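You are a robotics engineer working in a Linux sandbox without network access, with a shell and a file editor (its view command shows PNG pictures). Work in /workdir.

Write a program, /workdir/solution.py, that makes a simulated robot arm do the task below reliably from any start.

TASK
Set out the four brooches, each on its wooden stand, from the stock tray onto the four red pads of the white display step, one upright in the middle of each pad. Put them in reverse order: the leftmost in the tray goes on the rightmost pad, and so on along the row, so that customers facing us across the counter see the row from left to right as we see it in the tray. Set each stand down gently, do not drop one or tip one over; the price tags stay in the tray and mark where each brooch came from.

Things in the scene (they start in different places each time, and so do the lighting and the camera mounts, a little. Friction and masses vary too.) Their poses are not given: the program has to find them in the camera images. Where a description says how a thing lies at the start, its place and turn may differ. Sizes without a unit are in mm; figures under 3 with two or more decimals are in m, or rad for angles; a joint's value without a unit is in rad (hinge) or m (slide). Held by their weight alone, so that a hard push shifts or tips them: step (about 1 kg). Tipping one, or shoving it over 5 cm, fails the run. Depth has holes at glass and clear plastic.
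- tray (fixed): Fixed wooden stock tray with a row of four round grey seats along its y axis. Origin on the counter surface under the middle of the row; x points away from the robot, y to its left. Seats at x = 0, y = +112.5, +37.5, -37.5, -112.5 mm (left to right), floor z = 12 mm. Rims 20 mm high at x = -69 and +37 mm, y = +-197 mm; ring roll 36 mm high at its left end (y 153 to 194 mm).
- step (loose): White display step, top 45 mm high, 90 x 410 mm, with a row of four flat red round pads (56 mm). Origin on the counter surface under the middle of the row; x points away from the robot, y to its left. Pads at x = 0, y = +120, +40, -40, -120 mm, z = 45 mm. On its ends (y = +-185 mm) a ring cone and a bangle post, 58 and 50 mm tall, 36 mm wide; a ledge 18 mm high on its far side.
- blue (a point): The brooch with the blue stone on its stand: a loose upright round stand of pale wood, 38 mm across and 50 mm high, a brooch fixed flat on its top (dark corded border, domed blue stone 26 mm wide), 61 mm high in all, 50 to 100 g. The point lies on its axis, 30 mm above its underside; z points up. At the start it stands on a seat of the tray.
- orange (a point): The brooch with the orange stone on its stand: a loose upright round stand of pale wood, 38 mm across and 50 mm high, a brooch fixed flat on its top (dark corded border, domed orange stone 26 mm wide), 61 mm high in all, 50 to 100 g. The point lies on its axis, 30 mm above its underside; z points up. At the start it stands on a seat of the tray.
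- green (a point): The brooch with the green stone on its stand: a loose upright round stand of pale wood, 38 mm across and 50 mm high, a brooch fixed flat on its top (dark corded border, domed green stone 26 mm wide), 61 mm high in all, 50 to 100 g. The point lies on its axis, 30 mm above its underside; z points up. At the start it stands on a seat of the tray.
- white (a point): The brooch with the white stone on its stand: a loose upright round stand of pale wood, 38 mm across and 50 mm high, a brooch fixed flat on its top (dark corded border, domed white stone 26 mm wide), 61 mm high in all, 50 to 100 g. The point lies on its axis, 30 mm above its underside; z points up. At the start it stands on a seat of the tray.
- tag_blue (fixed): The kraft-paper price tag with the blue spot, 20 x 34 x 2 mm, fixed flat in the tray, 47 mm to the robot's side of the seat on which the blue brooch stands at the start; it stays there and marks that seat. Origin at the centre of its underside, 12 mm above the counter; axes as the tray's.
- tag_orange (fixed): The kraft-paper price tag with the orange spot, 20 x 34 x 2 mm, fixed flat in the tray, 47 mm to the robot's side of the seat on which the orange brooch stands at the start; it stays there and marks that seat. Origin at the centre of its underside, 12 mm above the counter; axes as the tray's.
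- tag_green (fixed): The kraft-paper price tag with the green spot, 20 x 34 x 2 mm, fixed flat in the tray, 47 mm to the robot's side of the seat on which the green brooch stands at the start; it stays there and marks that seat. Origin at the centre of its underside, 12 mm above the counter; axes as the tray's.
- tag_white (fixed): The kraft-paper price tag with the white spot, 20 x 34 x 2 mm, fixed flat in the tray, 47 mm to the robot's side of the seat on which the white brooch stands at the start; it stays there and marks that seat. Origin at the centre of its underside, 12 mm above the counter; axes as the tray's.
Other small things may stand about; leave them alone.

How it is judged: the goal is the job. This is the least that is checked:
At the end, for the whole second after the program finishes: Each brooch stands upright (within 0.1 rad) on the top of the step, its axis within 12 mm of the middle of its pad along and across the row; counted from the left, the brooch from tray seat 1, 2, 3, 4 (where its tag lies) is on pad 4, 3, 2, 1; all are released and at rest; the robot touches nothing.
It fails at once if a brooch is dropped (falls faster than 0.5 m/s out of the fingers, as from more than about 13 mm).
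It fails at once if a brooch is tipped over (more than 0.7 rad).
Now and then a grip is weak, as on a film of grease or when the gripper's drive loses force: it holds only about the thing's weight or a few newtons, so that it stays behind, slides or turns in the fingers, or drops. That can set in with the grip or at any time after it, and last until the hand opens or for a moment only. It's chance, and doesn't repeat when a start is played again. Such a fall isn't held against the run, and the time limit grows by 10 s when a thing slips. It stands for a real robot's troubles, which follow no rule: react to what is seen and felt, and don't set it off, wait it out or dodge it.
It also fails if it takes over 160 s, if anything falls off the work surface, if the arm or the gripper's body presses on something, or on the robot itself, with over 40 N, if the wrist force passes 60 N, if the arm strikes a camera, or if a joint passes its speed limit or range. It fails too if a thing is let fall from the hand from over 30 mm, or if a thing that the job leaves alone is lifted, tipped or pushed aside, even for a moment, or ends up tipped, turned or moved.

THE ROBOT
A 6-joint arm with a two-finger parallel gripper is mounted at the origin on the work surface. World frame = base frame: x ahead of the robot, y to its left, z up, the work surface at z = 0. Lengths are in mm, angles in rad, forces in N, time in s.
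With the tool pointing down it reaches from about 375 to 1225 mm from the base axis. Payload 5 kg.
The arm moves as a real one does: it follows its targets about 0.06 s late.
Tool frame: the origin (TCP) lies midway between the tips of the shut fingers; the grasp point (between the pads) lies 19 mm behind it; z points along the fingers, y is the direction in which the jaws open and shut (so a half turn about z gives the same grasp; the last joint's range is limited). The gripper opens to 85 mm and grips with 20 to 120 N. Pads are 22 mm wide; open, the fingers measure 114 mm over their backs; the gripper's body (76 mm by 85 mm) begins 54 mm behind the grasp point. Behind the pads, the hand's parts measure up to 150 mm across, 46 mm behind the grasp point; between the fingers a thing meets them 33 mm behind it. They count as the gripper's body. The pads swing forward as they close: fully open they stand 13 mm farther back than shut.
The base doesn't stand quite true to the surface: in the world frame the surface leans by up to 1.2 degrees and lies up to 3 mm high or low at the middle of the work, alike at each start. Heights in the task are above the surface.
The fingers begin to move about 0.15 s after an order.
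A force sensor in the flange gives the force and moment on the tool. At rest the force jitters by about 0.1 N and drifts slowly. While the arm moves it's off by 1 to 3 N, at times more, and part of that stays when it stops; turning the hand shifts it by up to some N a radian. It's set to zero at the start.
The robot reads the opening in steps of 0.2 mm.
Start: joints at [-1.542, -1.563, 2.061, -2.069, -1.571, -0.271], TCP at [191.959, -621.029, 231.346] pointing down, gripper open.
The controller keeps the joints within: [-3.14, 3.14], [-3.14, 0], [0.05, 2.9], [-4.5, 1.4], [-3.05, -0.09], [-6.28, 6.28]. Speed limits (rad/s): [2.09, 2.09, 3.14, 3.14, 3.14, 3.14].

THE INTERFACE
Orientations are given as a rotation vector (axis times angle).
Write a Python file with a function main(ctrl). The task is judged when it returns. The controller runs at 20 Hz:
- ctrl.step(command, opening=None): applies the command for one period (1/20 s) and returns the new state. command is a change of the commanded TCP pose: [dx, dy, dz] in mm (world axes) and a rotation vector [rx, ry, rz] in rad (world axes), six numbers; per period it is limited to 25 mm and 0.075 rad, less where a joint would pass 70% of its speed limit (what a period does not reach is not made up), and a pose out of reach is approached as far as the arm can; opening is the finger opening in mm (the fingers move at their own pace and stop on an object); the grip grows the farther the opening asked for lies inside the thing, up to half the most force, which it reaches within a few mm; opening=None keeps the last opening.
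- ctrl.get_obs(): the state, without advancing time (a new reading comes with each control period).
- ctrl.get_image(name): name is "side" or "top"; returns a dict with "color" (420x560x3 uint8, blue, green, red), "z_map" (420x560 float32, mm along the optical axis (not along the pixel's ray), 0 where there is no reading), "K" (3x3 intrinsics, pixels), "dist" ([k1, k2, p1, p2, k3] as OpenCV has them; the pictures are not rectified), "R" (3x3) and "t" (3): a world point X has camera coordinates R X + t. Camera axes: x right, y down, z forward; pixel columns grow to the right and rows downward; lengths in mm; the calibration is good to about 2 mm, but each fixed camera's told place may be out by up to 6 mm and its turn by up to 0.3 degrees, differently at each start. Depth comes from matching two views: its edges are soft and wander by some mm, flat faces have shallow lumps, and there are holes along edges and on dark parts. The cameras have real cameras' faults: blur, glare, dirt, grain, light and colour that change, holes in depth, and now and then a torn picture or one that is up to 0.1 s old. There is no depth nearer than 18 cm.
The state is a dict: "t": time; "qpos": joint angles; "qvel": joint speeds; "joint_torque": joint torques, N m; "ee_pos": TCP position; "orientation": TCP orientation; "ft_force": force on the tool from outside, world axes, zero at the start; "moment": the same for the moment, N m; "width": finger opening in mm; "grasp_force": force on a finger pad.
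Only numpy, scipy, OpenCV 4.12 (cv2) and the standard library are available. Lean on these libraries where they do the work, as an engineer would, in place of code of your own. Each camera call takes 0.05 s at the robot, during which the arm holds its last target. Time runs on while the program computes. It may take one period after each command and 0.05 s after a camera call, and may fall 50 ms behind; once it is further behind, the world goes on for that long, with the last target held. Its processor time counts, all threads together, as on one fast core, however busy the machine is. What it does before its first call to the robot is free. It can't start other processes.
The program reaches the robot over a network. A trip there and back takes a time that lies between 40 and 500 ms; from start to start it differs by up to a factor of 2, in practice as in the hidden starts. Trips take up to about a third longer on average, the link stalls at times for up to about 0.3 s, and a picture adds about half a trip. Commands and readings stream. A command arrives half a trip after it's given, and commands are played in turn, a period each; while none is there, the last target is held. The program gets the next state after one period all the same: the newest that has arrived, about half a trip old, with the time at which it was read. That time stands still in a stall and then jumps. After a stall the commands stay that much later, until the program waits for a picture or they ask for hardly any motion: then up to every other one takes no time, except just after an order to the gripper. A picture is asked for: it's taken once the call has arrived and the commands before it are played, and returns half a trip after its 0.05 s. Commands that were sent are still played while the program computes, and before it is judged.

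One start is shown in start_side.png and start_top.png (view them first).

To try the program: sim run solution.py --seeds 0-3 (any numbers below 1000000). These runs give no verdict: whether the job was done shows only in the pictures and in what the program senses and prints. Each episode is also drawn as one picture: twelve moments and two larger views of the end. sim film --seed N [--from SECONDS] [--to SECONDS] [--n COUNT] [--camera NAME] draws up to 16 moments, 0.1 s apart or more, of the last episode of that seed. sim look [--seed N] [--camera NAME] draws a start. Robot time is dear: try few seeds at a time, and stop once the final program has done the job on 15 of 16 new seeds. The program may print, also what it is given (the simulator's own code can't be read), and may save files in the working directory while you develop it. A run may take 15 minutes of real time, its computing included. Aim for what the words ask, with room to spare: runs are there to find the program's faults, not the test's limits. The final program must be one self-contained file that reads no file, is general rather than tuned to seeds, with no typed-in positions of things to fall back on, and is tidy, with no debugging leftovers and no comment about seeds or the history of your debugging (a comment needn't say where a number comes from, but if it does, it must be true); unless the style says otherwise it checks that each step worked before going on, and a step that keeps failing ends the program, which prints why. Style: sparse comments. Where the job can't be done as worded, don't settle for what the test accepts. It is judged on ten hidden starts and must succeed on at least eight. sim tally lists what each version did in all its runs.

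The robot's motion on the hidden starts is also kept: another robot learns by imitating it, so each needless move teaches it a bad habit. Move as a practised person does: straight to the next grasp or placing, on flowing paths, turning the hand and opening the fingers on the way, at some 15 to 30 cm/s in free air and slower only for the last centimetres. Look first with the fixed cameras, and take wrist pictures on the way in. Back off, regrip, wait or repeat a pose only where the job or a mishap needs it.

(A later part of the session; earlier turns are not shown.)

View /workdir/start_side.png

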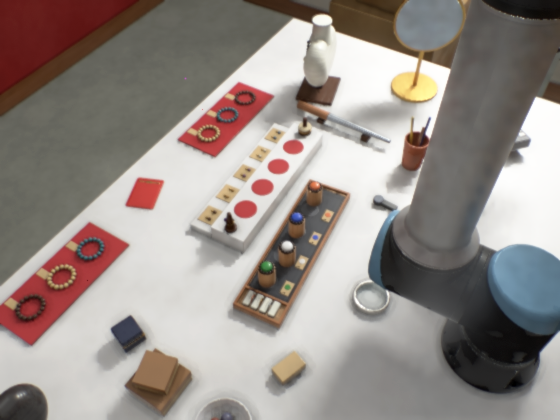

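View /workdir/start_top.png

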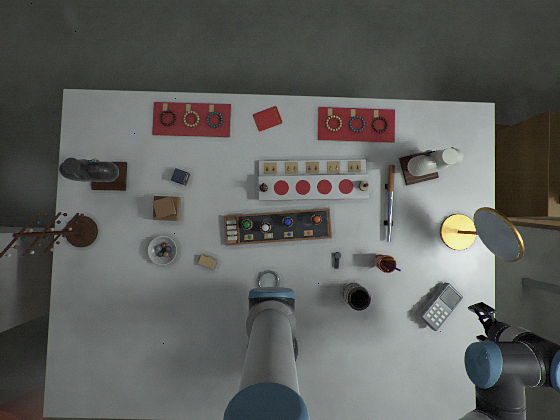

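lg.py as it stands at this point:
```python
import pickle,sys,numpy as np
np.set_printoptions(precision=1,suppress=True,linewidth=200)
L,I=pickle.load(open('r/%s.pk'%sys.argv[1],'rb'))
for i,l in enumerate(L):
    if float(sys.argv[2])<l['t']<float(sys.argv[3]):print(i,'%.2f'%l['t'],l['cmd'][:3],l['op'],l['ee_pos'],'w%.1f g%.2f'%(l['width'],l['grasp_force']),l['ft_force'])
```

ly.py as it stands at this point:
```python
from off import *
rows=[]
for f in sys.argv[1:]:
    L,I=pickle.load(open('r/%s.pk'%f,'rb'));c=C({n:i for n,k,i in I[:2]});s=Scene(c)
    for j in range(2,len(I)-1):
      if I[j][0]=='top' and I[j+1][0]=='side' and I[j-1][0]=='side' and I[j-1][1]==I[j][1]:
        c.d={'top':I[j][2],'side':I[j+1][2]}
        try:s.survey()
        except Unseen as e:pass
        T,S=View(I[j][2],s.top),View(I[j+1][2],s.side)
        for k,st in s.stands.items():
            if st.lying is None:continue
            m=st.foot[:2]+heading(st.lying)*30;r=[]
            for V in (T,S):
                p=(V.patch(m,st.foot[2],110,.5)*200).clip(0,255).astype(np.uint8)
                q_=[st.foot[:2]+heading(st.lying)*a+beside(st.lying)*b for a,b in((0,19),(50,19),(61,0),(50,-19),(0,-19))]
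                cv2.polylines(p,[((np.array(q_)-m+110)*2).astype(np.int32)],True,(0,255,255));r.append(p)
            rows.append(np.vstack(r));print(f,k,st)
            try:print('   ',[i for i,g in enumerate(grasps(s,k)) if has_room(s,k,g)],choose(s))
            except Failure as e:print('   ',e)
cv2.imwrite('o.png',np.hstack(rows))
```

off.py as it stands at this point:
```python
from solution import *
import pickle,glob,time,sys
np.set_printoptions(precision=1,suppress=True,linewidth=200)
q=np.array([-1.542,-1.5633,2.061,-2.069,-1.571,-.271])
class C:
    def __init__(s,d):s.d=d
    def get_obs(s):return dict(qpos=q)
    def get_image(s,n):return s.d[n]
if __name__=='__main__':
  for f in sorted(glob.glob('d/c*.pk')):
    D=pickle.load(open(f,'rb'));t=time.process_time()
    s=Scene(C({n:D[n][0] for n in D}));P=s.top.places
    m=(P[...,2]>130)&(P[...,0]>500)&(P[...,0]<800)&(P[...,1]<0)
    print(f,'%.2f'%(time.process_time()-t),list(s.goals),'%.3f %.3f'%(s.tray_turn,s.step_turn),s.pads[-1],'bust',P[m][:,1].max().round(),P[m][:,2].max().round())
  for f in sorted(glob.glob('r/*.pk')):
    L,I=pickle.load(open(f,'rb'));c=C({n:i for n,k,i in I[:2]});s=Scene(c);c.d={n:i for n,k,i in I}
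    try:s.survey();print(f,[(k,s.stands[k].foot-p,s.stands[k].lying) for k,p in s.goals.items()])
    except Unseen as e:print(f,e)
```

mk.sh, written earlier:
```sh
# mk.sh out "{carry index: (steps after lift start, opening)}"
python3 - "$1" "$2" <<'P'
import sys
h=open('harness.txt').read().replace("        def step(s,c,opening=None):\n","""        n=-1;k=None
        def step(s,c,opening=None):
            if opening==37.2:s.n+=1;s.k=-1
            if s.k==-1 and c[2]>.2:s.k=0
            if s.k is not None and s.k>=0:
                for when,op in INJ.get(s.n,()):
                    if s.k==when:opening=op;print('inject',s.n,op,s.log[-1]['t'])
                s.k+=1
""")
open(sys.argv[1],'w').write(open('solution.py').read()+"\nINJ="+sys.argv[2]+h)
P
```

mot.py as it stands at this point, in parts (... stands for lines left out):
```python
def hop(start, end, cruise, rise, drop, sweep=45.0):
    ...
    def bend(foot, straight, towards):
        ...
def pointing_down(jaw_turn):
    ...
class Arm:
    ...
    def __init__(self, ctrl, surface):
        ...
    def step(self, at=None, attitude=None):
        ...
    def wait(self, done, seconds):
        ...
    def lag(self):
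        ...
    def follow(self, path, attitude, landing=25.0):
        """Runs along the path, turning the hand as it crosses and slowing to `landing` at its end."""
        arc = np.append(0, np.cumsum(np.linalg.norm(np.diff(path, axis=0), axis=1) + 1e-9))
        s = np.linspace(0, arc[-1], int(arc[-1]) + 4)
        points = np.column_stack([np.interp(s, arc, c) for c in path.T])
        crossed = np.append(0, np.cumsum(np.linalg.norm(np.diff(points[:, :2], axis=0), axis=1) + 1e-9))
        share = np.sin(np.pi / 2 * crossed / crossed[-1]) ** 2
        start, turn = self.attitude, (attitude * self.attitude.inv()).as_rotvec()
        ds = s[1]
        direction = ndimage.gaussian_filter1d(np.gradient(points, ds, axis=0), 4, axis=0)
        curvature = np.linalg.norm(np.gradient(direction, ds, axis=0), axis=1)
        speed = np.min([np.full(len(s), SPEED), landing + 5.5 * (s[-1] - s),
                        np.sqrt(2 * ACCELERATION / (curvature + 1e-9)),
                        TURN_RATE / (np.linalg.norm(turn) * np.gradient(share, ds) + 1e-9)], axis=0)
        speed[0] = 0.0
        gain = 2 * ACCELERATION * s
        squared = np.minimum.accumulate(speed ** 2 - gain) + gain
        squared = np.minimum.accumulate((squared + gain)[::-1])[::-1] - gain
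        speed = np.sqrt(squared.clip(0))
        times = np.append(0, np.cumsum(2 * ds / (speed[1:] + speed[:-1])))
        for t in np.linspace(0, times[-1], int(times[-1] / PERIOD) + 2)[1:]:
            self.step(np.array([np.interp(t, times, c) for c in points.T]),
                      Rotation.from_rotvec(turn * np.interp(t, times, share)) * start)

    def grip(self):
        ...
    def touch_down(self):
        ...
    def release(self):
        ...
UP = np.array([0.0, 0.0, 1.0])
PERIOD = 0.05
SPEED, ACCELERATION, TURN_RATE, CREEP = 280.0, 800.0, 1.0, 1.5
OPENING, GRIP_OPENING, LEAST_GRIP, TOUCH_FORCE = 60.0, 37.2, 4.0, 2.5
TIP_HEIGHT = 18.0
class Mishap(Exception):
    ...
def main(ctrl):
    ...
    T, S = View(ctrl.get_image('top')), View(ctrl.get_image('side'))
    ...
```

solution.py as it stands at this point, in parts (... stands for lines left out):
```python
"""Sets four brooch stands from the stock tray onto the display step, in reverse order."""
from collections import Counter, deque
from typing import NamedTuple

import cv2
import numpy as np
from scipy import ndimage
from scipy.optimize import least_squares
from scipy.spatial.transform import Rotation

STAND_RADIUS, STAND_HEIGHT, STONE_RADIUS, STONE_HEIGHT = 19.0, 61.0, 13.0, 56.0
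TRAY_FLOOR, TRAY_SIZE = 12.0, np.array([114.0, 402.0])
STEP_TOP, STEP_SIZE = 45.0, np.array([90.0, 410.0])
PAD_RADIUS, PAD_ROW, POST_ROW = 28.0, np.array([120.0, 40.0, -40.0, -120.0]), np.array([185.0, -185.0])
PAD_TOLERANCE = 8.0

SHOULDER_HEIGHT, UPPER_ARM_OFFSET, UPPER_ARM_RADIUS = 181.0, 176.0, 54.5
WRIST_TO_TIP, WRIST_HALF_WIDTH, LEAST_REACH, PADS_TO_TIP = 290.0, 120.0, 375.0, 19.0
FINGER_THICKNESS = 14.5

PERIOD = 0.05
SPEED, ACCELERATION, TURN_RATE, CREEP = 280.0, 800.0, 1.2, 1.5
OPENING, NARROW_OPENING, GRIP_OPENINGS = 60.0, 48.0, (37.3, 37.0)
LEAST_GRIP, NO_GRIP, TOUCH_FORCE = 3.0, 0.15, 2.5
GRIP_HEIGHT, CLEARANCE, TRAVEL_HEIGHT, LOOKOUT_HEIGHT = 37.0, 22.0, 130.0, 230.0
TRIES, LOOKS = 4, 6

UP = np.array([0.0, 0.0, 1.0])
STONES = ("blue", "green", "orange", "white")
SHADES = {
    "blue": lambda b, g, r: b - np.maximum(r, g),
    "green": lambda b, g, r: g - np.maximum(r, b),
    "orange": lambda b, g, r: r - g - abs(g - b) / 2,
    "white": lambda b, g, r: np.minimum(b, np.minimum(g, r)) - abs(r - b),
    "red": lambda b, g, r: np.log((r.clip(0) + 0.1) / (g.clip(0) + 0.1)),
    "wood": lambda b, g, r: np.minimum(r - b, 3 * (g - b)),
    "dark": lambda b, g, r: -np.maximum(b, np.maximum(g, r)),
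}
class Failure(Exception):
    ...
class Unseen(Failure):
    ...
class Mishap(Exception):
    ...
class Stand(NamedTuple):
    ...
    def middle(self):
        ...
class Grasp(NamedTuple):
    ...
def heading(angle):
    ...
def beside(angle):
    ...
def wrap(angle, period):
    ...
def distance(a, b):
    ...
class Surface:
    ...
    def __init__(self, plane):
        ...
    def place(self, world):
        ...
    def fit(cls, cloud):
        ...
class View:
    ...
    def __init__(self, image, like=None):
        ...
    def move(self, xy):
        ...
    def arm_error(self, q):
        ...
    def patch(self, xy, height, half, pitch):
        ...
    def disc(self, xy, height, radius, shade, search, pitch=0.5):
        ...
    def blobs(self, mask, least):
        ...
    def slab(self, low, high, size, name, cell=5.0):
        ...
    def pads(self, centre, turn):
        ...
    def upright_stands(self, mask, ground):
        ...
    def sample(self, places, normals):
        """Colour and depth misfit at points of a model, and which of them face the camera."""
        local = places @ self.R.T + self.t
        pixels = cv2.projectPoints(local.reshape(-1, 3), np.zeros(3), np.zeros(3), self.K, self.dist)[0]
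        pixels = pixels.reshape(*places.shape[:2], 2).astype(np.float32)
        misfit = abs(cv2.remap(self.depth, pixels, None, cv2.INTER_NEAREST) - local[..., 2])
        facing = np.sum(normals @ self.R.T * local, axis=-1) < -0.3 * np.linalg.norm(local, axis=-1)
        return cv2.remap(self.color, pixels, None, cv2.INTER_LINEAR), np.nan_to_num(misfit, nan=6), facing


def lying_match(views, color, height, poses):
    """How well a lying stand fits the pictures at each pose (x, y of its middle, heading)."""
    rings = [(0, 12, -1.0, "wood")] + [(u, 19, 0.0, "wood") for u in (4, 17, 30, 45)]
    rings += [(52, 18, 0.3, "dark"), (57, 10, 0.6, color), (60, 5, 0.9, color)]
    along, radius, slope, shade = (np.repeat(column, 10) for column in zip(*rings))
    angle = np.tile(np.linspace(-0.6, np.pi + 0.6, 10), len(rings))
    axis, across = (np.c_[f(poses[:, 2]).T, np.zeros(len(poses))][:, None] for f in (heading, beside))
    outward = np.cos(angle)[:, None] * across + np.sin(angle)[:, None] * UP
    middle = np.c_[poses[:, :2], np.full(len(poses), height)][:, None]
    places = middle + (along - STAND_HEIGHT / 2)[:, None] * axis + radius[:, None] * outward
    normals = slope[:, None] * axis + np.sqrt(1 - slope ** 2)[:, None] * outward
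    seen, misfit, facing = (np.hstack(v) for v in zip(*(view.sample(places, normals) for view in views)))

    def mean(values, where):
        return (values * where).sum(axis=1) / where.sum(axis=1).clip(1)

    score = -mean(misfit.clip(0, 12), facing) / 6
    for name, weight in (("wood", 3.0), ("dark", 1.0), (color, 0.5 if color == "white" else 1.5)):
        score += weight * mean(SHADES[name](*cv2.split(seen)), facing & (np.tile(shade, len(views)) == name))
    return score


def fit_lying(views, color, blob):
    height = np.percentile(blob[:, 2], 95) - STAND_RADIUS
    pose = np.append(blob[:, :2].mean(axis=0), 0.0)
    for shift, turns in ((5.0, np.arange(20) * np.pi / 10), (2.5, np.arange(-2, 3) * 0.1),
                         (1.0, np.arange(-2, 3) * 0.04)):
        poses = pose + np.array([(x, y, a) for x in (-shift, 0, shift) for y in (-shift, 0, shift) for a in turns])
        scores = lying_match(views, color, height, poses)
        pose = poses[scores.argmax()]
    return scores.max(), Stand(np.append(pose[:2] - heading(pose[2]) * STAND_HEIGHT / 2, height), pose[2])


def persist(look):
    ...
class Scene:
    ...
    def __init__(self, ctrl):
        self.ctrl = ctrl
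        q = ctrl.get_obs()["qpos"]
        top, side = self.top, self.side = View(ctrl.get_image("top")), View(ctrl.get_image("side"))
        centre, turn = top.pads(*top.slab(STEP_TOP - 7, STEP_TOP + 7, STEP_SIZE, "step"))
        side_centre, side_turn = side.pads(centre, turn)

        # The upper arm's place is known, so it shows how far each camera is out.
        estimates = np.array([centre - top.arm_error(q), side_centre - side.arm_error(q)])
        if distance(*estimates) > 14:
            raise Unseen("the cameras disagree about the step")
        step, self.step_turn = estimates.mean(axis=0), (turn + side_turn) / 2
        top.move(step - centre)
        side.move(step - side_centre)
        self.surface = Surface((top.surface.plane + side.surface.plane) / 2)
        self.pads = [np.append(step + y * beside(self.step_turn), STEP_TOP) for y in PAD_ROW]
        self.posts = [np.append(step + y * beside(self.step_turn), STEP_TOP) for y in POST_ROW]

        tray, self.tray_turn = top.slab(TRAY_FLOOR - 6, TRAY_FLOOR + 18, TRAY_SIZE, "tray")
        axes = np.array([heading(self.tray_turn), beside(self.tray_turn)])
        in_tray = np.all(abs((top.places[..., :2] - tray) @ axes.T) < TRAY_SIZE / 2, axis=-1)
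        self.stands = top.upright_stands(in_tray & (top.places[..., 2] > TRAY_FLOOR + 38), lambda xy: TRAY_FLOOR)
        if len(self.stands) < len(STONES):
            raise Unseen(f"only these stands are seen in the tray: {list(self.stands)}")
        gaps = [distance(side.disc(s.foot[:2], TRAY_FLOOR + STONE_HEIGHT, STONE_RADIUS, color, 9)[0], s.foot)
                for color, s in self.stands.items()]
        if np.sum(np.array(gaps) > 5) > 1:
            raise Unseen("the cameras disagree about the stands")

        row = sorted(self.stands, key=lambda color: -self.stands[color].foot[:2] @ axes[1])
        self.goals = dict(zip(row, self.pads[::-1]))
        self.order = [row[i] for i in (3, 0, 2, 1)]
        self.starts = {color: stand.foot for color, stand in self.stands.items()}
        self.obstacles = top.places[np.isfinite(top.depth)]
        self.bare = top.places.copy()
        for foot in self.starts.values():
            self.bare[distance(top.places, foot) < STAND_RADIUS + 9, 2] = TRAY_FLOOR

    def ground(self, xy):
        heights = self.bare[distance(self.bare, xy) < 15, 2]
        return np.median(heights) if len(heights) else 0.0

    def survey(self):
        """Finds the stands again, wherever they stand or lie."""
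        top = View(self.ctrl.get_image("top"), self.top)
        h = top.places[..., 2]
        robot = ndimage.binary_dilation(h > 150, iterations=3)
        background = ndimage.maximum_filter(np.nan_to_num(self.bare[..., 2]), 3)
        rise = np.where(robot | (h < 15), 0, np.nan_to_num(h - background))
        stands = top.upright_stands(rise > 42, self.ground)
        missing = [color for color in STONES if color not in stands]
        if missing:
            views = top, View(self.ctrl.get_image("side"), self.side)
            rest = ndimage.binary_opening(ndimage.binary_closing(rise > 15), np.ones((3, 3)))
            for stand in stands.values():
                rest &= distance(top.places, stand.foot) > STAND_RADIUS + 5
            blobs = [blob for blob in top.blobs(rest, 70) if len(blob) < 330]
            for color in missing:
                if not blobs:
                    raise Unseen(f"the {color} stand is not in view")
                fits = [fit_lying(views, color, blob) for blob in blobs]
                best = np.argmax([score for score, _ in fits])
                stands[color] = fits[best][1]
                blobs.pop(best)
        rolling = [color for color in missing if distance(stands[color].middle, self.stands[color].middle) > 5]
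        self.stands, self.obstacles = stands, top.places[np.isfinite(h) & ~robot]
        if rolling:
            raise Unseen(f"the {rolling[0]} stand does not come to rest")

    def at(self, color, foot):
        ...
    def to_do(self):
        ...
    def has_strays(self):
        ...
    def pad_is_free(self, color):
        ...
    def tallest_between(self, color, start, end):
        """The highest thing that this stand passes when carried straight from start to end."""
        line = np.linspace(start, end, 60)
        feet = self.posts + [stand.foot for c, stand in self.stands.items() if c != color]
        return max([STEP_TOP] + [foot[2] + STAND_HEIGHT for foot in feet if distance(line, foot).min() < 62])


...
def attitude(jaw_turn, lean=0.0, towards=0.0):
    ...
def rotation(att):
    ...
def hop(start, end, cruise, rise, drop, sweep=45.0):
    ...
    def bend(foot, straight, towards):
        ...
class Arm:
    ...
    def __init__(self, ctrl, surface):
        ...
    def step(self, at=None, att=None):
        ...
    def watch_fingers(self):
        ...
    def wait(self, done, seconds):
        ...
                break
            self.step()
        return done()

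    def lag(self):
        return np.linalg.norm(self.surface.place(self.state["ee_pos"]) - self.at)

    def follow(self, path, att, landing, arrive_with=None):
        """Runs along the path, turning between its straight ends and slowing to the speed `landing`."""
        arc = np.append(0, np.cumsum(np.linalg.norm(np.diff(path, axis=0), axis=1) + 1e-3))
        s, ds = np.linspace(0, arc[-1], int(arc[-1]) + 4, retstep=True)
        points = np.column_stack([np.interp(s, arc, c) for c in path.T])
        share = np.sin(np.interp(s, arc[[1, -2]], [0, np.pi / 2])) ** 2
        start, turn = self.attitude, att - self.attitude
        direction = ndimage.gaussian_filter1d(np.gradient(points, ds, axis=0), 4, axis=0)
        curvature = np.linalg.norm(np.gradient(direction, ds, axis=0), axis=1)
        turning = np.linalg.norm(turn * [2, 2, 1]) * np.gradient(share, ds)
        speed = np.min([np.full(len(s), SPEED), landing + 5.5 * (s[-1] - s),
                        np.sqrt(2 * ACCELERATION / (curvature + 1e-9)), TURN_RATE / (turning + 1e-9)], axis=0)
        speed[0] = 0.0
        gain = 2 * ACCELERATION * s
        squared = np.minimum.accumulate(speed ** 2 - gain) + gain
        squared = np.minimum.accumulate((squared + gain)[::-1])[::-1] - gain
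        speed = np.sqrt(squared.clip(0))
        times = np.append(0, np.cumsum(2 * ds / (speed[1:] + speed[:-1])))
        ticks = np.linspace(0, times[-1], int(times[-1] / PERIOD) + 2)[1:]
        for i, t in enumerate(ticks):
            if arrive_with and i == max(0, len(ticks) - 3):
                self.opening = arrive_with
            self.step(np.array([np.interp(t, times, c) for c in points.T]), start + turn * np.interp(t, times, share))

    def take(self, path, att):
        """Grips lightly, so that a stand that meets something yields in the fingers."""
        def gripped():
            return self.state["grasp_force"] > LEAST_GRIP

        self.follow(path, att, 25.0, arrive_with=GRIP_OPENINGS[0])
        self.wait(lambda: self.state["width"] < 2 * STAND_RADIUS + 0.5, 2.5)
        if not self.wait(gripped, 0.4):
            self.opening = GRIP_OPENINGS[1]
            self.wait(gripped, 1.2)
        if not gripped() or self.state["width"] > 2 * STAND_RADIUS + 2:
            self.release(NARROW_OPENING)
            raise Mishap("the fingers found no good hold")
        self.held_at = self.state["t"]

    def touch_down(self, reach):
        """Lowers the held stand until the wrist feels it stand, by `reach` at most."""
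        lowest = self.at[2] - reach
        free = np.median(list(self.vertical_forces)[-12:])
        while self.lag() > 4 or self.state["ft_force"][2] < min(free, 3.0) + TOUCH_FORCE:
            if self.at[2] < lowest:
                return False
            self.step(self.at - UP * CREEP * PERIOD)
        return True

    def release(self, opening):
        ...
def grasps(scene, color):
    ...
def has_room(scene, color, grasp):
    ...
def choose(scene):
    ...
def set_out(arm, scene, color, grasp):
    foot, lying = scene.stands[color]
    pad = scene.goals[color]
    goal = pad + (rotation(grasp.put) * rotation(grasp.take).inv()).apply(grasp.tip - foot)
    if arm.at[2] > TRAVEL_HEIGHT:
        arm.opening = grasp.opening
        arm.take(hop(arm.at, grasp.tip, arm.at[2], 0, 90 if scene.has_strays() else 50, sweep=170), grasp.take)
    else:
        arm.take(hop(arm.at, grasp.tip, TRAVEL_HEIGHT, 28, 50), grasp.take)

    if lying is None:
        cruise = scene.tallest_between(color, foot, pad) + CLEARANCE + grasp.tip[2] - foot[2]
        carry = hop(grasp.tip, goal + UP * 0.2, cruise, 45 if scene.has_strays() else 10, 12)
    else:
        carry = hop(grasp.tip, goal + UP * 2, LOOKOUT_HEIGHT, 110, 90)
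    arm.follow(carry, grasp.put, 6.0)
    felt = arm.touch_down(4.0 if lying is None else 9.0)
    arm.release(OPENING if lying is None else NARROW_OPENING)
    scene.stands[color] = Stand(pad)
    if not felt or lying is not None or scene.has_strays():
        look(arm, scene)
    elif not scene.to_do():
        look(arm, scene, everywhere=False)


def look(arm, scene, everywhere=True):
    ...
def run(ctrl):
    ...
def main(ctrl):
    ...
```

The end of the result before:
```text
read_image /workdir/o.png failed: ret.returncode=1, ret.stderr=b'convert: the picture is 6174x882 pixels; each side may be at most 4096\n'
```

```bash
cd /workdir; python3 lg.py 98208356 4.1 5.0; python3 -c "
import cv2;i=cv2.imread('o.png');k=[0,3,4,9,13];cv2.imwrite('o.png',cv2.hconcat([i[:,441*j:441*j+441] for j in k]))"
```

View /workdir/o.png

```text
57 4.12 [ 0.   0.  -1.5] None [ 453.  -161.7   92.1] w59.9 g0.00 [1.4 1.5 0.6]
58 4.27 [0. 0. 0.] None [ 453.5 -160.6   57.5] w59.9 g0.00 [ 0.7 -1.  -1.9]
59 4.31 [0. 0. 0.] None [ 453.4 -160.4   50.6] w59.9 g0.00 [-0.4 -0.8 -2.5]
60 4.31 [0. 0. 0.] None [ 453.4 -160.4   50.6] w59.9 g0.00 [-0.4 -0.8 -2.5]
61 4.31 [0. 0. 0.] None [ 453.4 -160.4   50.6] w59.9 g0.00 [-0.4 -0.8 -2.5]
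62 4.31 [0. 0. 0.] None [ 453.4 -160.4   50.6] w59.9 g0.00 [-0.4 -0.8 -2.5]
63 4.31 [0. 0. 0.] None [ 453.4 -160.4   50.6] w59.9 g0.00 [-0.4 -0.8 -2.5]
64 4.56 [0. 0. 0.] None [ 453.8 -160.4   28.2] w59.9 g0.00 [-0.1  1.  -0.3]
65 4.61 [0. 0. 0.] None [ 453.9 -160.4   26.6] w59.9 g0.00 [-0.3  0.3 -1.1]
66 4.67 [0. 0. 0.] None [ 453.9 -160.4   26.2] w52.9 g0.00 [ 0.4  0.4 -0.1]
67 4.72 [0. 0. 0.] None [ 453.9 -160.4   26.2] w45.5 g0.00 [ 0.3 -0.  -0.3]
68 4.77 [0. 0. 0.] None [ 454.  -160.5   26. ] w38.3 g0.75 [-0.2 -0.5  0.5]
69 4.78 [0. 0. 0.] None [ 454.1 -160.5   25.8] w37.8 g11.57 [-7.8  4.2 25.7]
70 4.82 [-0. -0.  1.] None [ 454.4 -160.8   25.6] w37.6 g15.41 [-7.9  5.8 31.7]
71 4.87 [-0. -0.  3.] None [ 454.7 -161.    25.6] w37.6 g15.36 [-6.9  5.1 28.1]
72 4.92 [-0.1 -0.   5. ] None [ 454.7 -161.1   25.6] w37.6 g15.40 [-6.6  5.  26.7]
73 4.98 [-0.  0.  7.] None [ 454.7 -161.1   25.7] w37.6 g15.41 [-6.   4.8 25.2]
```

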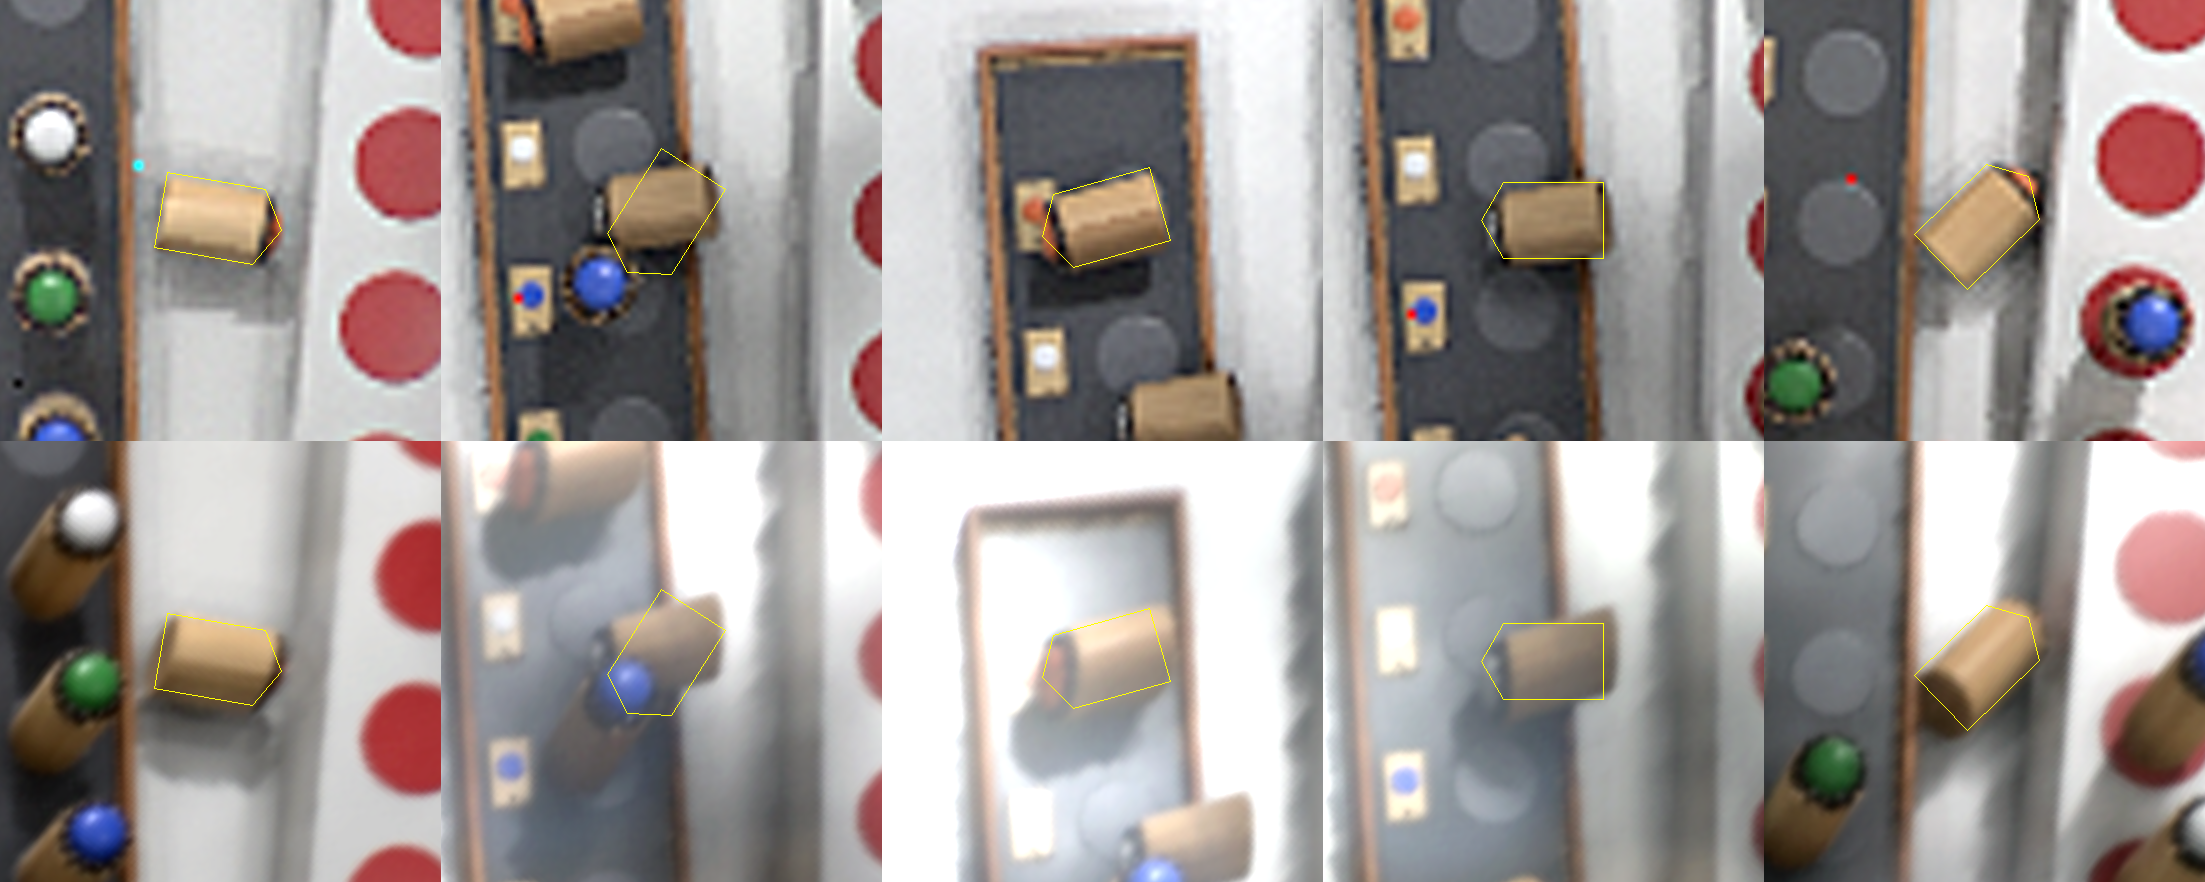

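```bash
cd /workdir; python3 - <<'E'
s=open('solution.py').read()
s=s.replace("def follow(self, path, att, landing, arrive_with=None):","def follow(self, path, att, landing):")
s=s.replace('''        ticks = np.linspace(0, times[-1], int(times[-1] / PERIOD) + 2)[1:]
        for i, t in enumerate(ticks):
            if arrive_with and i == max(0, len(ticks) - 3):
                self.opening = arrive_with
''','''        for t in np.linspace(0, times[-1], int(times[-1] / PERIOD) + 2)[1:]:
''')
s=s.replace('''        self.follow(path, att, 25.0, arrive_with=GRIP_OPENINGS[0])
''','''        self.follow(path, att, 25.0)
        self.opening = GRIP_OPENINGS[0]
''')
s=s.replace("def touch_down(self, reach):","def touch_down(self, reach, speed):").replace("UP * CREEP * PERIOD","UP * speed * PERIOD").replace("TURN_RATE, CREEP = 280.0, 800.0, 1.2, 1.5","TURN_RATE = 280.0, 800.0, 1.2")
s=s.replace("felt = arm.touch_down(4.0 if lying is None else 9.0)","felt = arm.touch_down(4.0, 1.5) if lying is None else arm.touch_down(15.0, 5.0)")
s=s.replace("45 if scene.has_strays() else 10, 12","45 if scene.has_strays() else 20, 12").replace("PAD_TOLERANCE = 8.0","PAD_TOLERANCE = 7.0").replace("TRIES, LOOKS = 4, 6","TRIES, LOOKS = 5, 6")
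s=s.replace('''        misfit = abs(cv2.remap(self.depth, pixels, None, cv2.INTER_NEAREST) - local[..., 2])
        facing = np.sum(normals @ self.R.T * local, axis=-1) < -0.3 * np.linalg.norm(local, axis=-1)
        return cv2.remap(self.color, pixels, None, cv2.INTER_LINEAR), np.nan_to_num(misfit, nan=6), facing
''','''        misfit = np.nan_to_num(cv2.remap(self.depth, pixels, None, cv2.INTER_NEAREST) - local[..., 2], nan=6)
        facing = np.sum(normals @ self.R.T * local, axis=-1) < -0.3 * np.linalg.norm(local, axis=-1)
        return cv2.remap(self.color, pixels, None, cv2.INTER_LINEAR), abs(misfit), facing & (misfit > -20)
''').replace("and which of them face the camera","and which of them the camera sees")
s=s.replace("seen, misfit, facing = (","colors, misfit, seen = (").replace("misfit.clip(0, 12), facing)","misfit.clip(0, 12), seen)").replace("(*cv2.split(seen)), facing &","(*cv2.split(colors)), seen &")
s=s.replace('''        scores = lying_match(views, color, height, poses)
''','''        offsets = blob[:, None, :2] - poses[:, :2]
        along, across = (abs(np.sum(offsets * f(poses[:, 2]).T, axis=-1)) for f in (heading, beside))
        covered = np.mean((along < STAND_HEIGHT / 2 + 1) & (across < STAND_RADIUS + 2), axis=0)
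        scores = lying_match(views, color, height, poses) + 4 * covered
''')
open('solution.py','w').write(s)
E
python3 ly.py 68997641 69908517 42921420 98208356 | grep Stand | cut -c1-110;python3 -c "
import cv2;i=cv2.imread('o.png')[:441];t=[i[:,441*j:441*j+441][90:350,90:350] for j in range(i.shape[1]//441)];t+=[t[0]*0]*(15-len(t));cv2.imwrite('o.png',cv2.vconcat([cv2.hconcat(t[k:k+5]) for k in (0,5,10)]))"
sh mk.sh i1.py "{0:[(0,38.2),(1,37.31)],1:[(0,38.2),(2,37.31)],3:[(13,45)]}"; sim run i1.py --seeds 36-37
```

View /workdir/o.png

```text
68997641 white Stand(foot=array([ 562.7, -159.8,   18.9]), lying=np.float64(1.8849555921538759))
69908517 orange Stand(foot=array([534.1,  67.5,  20.3]), lying=np.float64(0.28))
42921420 orange Stand(foot=array([ 525. , -206. ,   32.1]), lying=np.float64(2.887433388230814))
42921420 orange Stand(foot=array([ 525.5, -206.7,   31.7]), lying=np.float64(2.927433388230814))
42921420 white Stand(foot=array([ 566.8, -109.4,   39.6]), lying=np.float64(2.947433388230814))
42921420 orange Stand(foot=array([ 525.6, -209.3,   32.2]), lying=np.float64(2.827433388230814))
42921420 white Stand(foot=array([ 564.8, -107.6,   39.6]), lying=np.float64(3.007433388230814))
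42921420 orange Stand(foot=array([ 524.7, -207.4,   31.5]), lying=np.float64(2.867433388230814))
42921420 white Stand(foot=array([ 568. , -104.1,   38.7]), lying=np.float64(3.181592653589793))
42921420 blue Stand(foot=array([530. ,  22.3,  31.4]), lying=np.float64(2.7674333882308138))
42921420 white Stand(foot=array([ 565.5, -105.2,   37.9]), lying=np.float64(3.081592653589793))
42921420 blue Stand(foot=array([528.6,  17.2,  31.7]), lying=np.float64(2.6874333882308137))
42921420 white Stand(foot=array([ 565.7, -108.1,   38.6]), lying=np.float64(3.027433388230814))
98208356 white Stand(foot=array([464.8, -98.8,  31.6]), lying=np.float64(2.6532741228718346))
98208356 orange Stand(foot=array([530.3, -27.4,  19.2]), lying=np.float64(5.474866776461628))
seed 36: ran (35.77 s, 0.42 s of it while the program computed)
  peaks (forces smoothed over 0.04 s; joint_speed as a share of its limit): {'wrist_N': 17.2, 'joint_speed': 0.3}
  printed:
    inject 0 38.2 5.4583
    inject 0 37.31 5.5083
    inject 1 38.2 10.625
    inject 1 37.31 10.7083
    inject 3 45 21.4417
       survey 24.6 []
       survey 26.5 []
       survey 26.5 []
       survey 26.5 []
       survey 26.5 []
       survey 26.5 []
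       survey 26.5 []
    stopped: the blue stand is not in view
    r/69908517.pk
    t 5.4 grip 3.5..8.6 w 37.4 fz max 17.0 orders [60.0, 37.3, 38.2, 37.31]
    t 10.6 grip 0.0..7.5 w 37.4 fz max 14.7 orders [60.0, 37.3, 38.2, 37.31]
    t 15.8 grip 6.2..7.2 w 37.4 fz max 11.9 orders [60.0, 37.3]
    t 20.8 grip 0.0..9.3 w 37.4 fz max 13.1 orders [60.0, 37.3, 45]
seed 37: ran (38.95 s, 0.68 s of it while the program computed)
  peaks (forces smoothed over 0.04 s; joint_speed as a share of its limit): {'wrist_N': 24.41, 'joint_speed': 0.42}
  printed:
    inject 0 38.2 5.0667
    inject 0 37.31 5.1167
    inject 1 38.2 10.1167
    inject 1 37.31 10.2083
    inject 3 45 20.825
    green stand: it slipped out of the fingers
       survey 23.4 [('green', [556.0, -53.0, 20.0], np.float64(0.37))]
       survey 23.4 [('green', [556.0, -53.0, 19.0], np.float64(0.33))]
       survey 36.6 []
    done; mm from the middle of each pad: {'white': 1.5, 'green': 1.1, 'orange': 1.4, 'blue': 1.4}
    r/81443433.pk
    t 5.0 grip 2.0..12.2 w 37.6 fz max 24.9 orders [60.0, 37.3, 38.2, 37.31]
    t 10.1 grip 0.0..7.6 w 37.4 fz max 14.3 orders [60.0, 37.3, 38.2, 37.31]
    t 15.1 grip 7.7..8.9 w 37.4 fz max 9.5 orders [60.0, 37.3]
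    t 20.2 grip 10.0..10.0 w 37.4 fz max 4.2 orders [60.0, 37.3, 45]
    t 28.5 grip 6.3..8.0 w 37.4 fz max 14.2 orders [60.0, 37.3]
seed 36 drawn, picture: /workdir/pics/film_37_36.png
seed 37 drawn, picture: /workdir/pics/film_37_37.png
2 run
```

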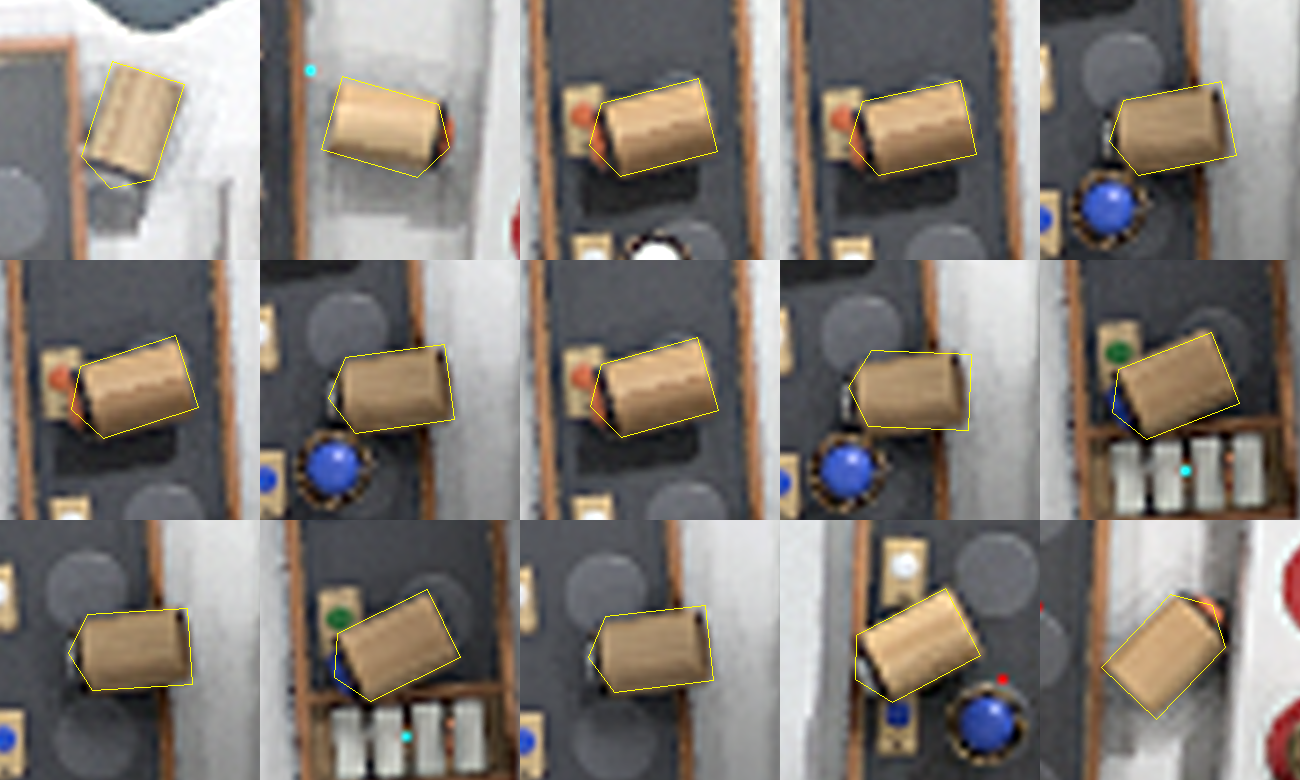

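```bash
cd /workdir; python3 lg.py 69908517 21.5 24 | awk 'NR%2==0'; python3 - <<'E'
import pickle,cv2
L,I=pickle.load(open('r/69908517.pk','rb'))
cv2.imwrite('o.png',cv2.hconcat([cv2.resize(I[-2][2]['color'][100:280,150:390],(800,600)),cv2.resize(I[-1][2]['color'][120:345,80:380],(800,600))]))
E
```

View /workdir/o.png

```text
403 21.62 [13.1 -4.6  0.1] None [489.6 102.   80.7] w37.4 g9.28 [-3.4 -0.9 -1.6]
405 21.73 [12.1 -4.3 -0.1] None [509.1  95.   89.5] w37.4 g9.29 [-3.7 -0.4 -0. ]
407 21.77 [ 8.4 -3.  -1.1] None [517.6  92.   90.6] w37.4 g9.29 [-1.8 -0.4 -0.2]
409 21.77 [ 4.4 -1.5 -2.5] None [517.6  92.   90.6] w37.4 g9.29 [-1.8 -0.4 -0.2]
411 22.02 [ 0.   0.  -3.1] None [582.9  68.6  91.3] w37.4 g9.29 [ 4.7 -1.7  0. ]
413 22.07 [ 0.   0.  -1.8] None [586.3  67.3  91.4] w43.4 g0.00 [-4.1  0.8  0.9]
415 22.18 [ 0.  0. -1.] None [598.9  62.9  91.1] w45.0 g7.07 [-15.1   1.8  13.1]
417 22.25 [ 0.   0.  -0.6] None [614.7  57.4  91.2] w45.0 g1.39 [-4.1  1.5  2.3]
419 22.38 [ 0.   0.  -0.4] None [641.9  47.7  89.6] w45.0 g0.82 [-1.2 -0.3  1. ]
421 22.48 [ 0.   0.  -0.1] None [652.8  43.8  85.3] w45.0 g0.77 [-1.3 -1.6  2.7]
423 22.60 [ 0.   0.  -0.1] None [654.6  43.1  77.9] w45.0 g0.78 [-2.4 -0.6  0.4]
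425 22.71 [ 0.   0.  -0.1] None [654.4  43.3  73.6] w45.0 g3.67 [-6.7 -2.4  4.1]
427 22.81 [0. 0. 0.] 60.0 [654.5  43.3  71.6] w45.0 g4.34 [-6.6 -2.7  5.5]
429 22.90 [0. 0. 0.] None [654.6  43.3  70.5] w45.0 g4.83 [-6.9 -2.9  6. ]
431 23.03 [0. 0. 0.] None [654.6  43.3  69.6] w45.0 g4.74 [-6.5 -2.7  5.8]
433 23.13 [-0.  -0.   2.9] None [654.6  43.2  69.4] w45.0 g5.32 [-7.3 -3.2  6.7]
435 23.20 [-0.1 -0.1  6.8] None [654.6  43.2  69.3] w45.0 g5.16 [-6.7 -2.9  6.7]
437 23.30 [-0.1 -0.1 10.7] None [654.7  43.3  69.3] w46.4 g0.06 [-0.3  0.6 -0.1]
439 23.43 [-0.1 -0.6 13.8] None [654.8  43.4  69.3] w59.9 g0.00 [-0.6  0.3 -0. ]
441 23.46 [-0.1 -2.5 13.6] None [654.8  43.4  69.2] w59.9 g0.00 [-0.5 -0.2 -0.1]
443 23.51 [ 0.  -5.1 12.8] None [654.7  43.4  69.6] w59.9 g0.00 [-0.4 -0.2 -0.7]
445 23.61 [ 0.2 -8.5 10.9] None [654.4  43.3  74.5] w59.9 g0.00 [-0.5 -0.3 -1.4]
447 23.82 [  0.3 -11.6   7.4] None [654.   42.9 112. ] w59.9 g0.00 [ 0.3 -0.3 -1.7]
449 23.93 [  0.4 -13.3   3.6] None [654.   41.1 139.2] w59.9 g0.00 [-1.2  0.6  0.5]
```

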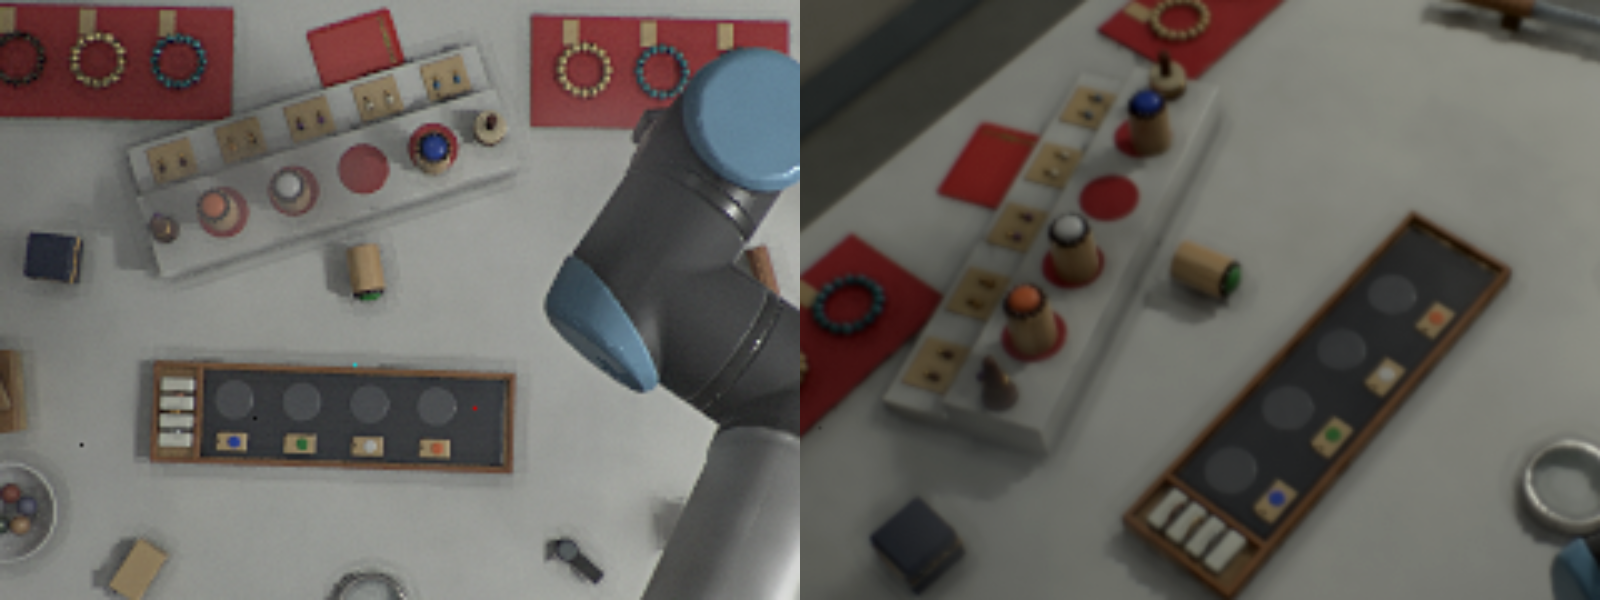

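```bash
cd /workdir; python3 - <<'E'
s=open('solution.py').read()
s=s.replace('''        step, self.step_turn = estimates.mean(axis=0), (turn + side_turn) / 2
        top.move(step - centre)
        side.move(step - side_centre)
''','''        self.put_step(estimates.mean(axis=0), (turn + side_turn) / 2)
        top.move(self.step - centre)
        side.move(self.step - side_centre)
''')
s=s.replace('''        self.pads = [np.append(step + y * beside(self.step_turn), STEP_TOP) for y in PAD_ROW]
        self.posts = [np.append(step + y * beside(self.step_turn), STEP_TOP) for y in POST_ROW]
''','')
s=s.replace('''        row = sorted(self.stands, key=lambda color: -self.stands[color].foot[:2] @ axes[1])
        self.goals = dict(zip(row, self.pads[::-1]))
        self.order = [row[i] for i in (3, 0, 2, 1)]
''','''        self.row = sorted(self.stands, key=lambda color: -self.stands[color].foot[:2] @ axes[1])
        self.order = [self.row[i] for i in (3, 0, 2, 1)]  # keeps the empty trips short
''')
s=s.replace('''    def ground(self, xy):''','''    def put_step(self, centre, turn):
        self.step, self.step_turn = centre, turn
        self.pads, self.posts = ([np.append(centre + y * beside(turn), STEP_TOP) for y in row]
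                                 for row in (PAD_ROW, POST_ROW))

    @property
    def goals(self):
        return dict(zip(self.row, self.pads[::-1]))

    def ground(self, xy):''')
s=s.replace('''        h = top.places[..., 2]
        robot =''','''        with suppress(Unseen):
            centre, turn = top.pads(self.step, self.step_turn)
            if distance(centre, self.step) + abs(turn - self.step_turn) * PAD_ROW[0] > 4:
                self.put_step(centre, turn)
        h = top.places[..., 2]
        robot =''').replace("from typing","from contextlib import suppress\nfrom typing").replace("Finds the stands again, wherever they stand or lie.","Finds the step again, and the stands wherever they stand or lie.")
s=s.replace("37.0, 22.0, 130.0, 230.0","37.0, 35.0, 130.0, 230.0")
s=s.replace("return max([STEP_TOP] + [foot[2] + STAND_HEIGHT for foot in feet if distance(line, foot).min() < 62])","return STAND_HEIGHT + max((foot[2] for foot in feet if distance(line, foot).min() < 62), default=0.0)")
s=s.replace('"""The highest thing that this stand passes when carried straight from start to end."""','"""The height to clear when this stand is carried straight from start to end."""')
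open('solution.py','w').write(s)
E
cat > o2.py <<'E'
from off import *
for f in sorted(glob.glob('r/*.pk')):
    L,I=pickle.load(open(f,'rb'));c=C({n:i for n,k,i in I[:2]});s=Scene(c);o=[]
    for n,k,i in I[2:][-4:]:
        if n=='top':
            try:ce,t=View(i,s.top).pads(s.step,s.step_turn);o.append(round(distance(ce,s.step)+abs(t-s.step_turn)*120,1))
            except Unseen:o.append(-1)
    print(f,np.array(o))
E
python3 o2.py; cat solution.py harness.txt > h.py; sim run h.py --seeds 40-45
```

```text
r/42921420.pk [0.8 1. ]
r/50289657.pk [1.3]
r/57701160.pk [1.]
r/63138778.pk [0.4 0.4 0.8 1.6]
r/63815494.pk [0.8]
r/65030947.pk [1.2]
r/68186815.pk [0.3 0.3 2.7]
r/68997641.pk [1.6 1.6]
r/69908517.pk [-1 -1]
r/73950427.pk [0.  0.6 1. ]
r/74902056.pk [0.7]
r/81443433.pk [0.7 0.5]
r/82520958.pk [0.9]
r/98208356.pk [0.8 1.3]
seed 40: ran (28.17 s, 0.28 s of it while the program computed)
  peaks (forces smoothed over 0.04 s; joint_speed as a share of its limit): {'wrist_N': 14.57, 'joint_speed': 0.28}
  printed:
       survey 26.0 []
    done; mm from the middle of each pad: {'green': 0.7, 'white': 1.2, 'blue': 1.9, 'orange': 1.1}
    r/69493089.pk
    t 5.0 grip 7.9..9.4 w 37.4 fz max 14.6 orders [60.0, 37.3]
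    t 10.9 grip 12.7..13.6 w 37.6 fz max 12.1 orders [60.0, 37.3]
    t 16.5 grip 16.8..17.7 w 37.6 fz max 11.3 orders [60.0, 37.3]
    t 21.8 grip 16.2..17.8 w 37.6 fz max 10.3 orders [60.0, 37.3]
seed 41: ran (30.44 s, 0.21 s of it while the program computed)
  peaks (forces smoothed over 0.04 s; joint_speed as a share of its limit): {'wrist_N': 12.29, 'joint_speed': 0.32}
  printed:
       survey 27.9 []
    done; mm from the middle of each pad: {'white': 2.3, 'orange': 1.3, 'blue': 2.3, 'green': 0.4}
    r/72937051.pk
    t 5.4 grip 7.1..8.2 w 37.4 fz max 11.8 orders [60.0, 37.3]
    t 11.0 grip 14.7..16.3 w 37.6 fz max 10.6 orders [60.0, 37.3]
    t 17.7 grip 8.9..9.8 w 37.4 fz max 11.3 orders [60.0, 37.3]
    t 23.2 grip 13.4..14.1 w 37.6 fz max 10.0 orders [60.0, 37.3]
seed 42: ran (26.68 s, 0.35 s of it while the program computed)
  peaks (forces smoothed over 0.04 s; joint_speed as a share of its limit): {'wrist_N': 7.87, 'joint_speed': 0.27}
  printed:
       survey 24.6 []
    done; mm from the middle of each pad: {'white': 1.2, 'blue': 1.5, 'orange': 1.2, 'green': 2.4}
    r/71412121.pk
    t 4.8 grip 12.3..12.3 w 37.6 fz max 3.2 orders [60.0, 37.3]
    t 10.3 grip 12.0..12.6 w 37.6 fz max 7.6 orders [60.0, 37.3]
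    t 15.0 grip 11.9..12.4 w 37.6 fz max 7.4 orders [60.0, 37.3]
    t 20.3 grip 12.9..13.6 w 37.6 fz max 7.9 orders [60.0, 37.3]
seed 43: ran (27.62 s, 0.29 s of it while the program computed)
  peaks (forces smoothed over 0.04 s; joint_speed as a share of its limit): {'wrist_N': 12.76, 'joint_speed': 0.26}
  printed:
       survey 25.4 []
    done; mm from the middle of each pad: {'green': 0.8, 'white': 0.4, 'blue': 0.4, 'orange': 0.4}
    r/65604775.pk
    t 4.9 grip 13.4..13.8 w 37.6 fz max 9.3 orders [60.0, 37.3]
    t 10.5 grip 15.6..16.3 w 37.6 fz max 9.2 orders [60.0, 37.3]
    t 15.9 grip 8.7..9.7 w 37.4 fz max 9.8 orders [60.0, 37.3]
    t 21.1 grip 11.4..12.5 w 37.6 fz max 12.6 orders [60.0, 37.3]
seed 44: ran (27.92 s, 0.17 s of it while the program computed)
  peaks (forces smoothed over 0.04 s; joint_speed as a share of its limit): {'wrist_N': 9.26, 'joint_speed': 0.25}
  printed:
       survey 25.9 []
    done; mm from the middle of each pad: {'white': 0.5, 'green': 0.8, 'orange': 0.5, 'blue': 2.6}
    r/69876010.pk
    t 4.5 grip 16.1..16.7 w 37.6 fz max 7.9 orders [60.0, 37.3]
    t 10.5 grip 9.3..10.2 w 37.4 fz max 9.4 orders [60.0, 37.3]
    t 15.9 grip 8.7..9.5 w 37.4 fz max 9.6 orders [60.0, 37.3]
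    t 21.4 grip 9.0..9.7 w 37.4 fz max 8.2 orders [60.0, 37.3]
seed 45: ran (27.51 s, 0.06 s of it while the program computed)
  peaks (forces smoothed over 0.04 s; joint_speed as a share of its limit): {'wrist_N': 10.03, 'joint_speed': 0.28}
  printed:
       survey 25.5 []
    done; mm from the middle of each pad: {'white': 0.5, 'blue': 1.3, 'orange': 1.2, 'green': 0.4}
    r/18804232.pk
    t 5.0 grip 12.4..13.2 w 37.6 fz max 9.5 orders [60.0, 37.3]
    t 10.4 grip 14.2..15.0 w 37.6 fz max 9.6 orders [60.0, 37.3]
    t 16.0 grip 5.7..6.8 w 37.4 fz max 10.3 orders [60.0, 37.3]
    t 21.0 grip 13.1..14.0 w 37.6 fz max 10.2 orders [60.0, 37.3]
seed 40 drawn, picture: /workdir/pics/film_43_40.png
seed 41 drawn, picture: /workdir/pics/film_43_41.png
seed 42 drawn, picture: /workdir/pics/film_43_42.png
seed 43 drawn, picture: /workdir/pics/film_43_43.png
seed 44 drawn, picture: /workdir/pics/film_43_44.png
seed 45 drawn, picture: /workdir/pics/film_43_45.png
6 run
```

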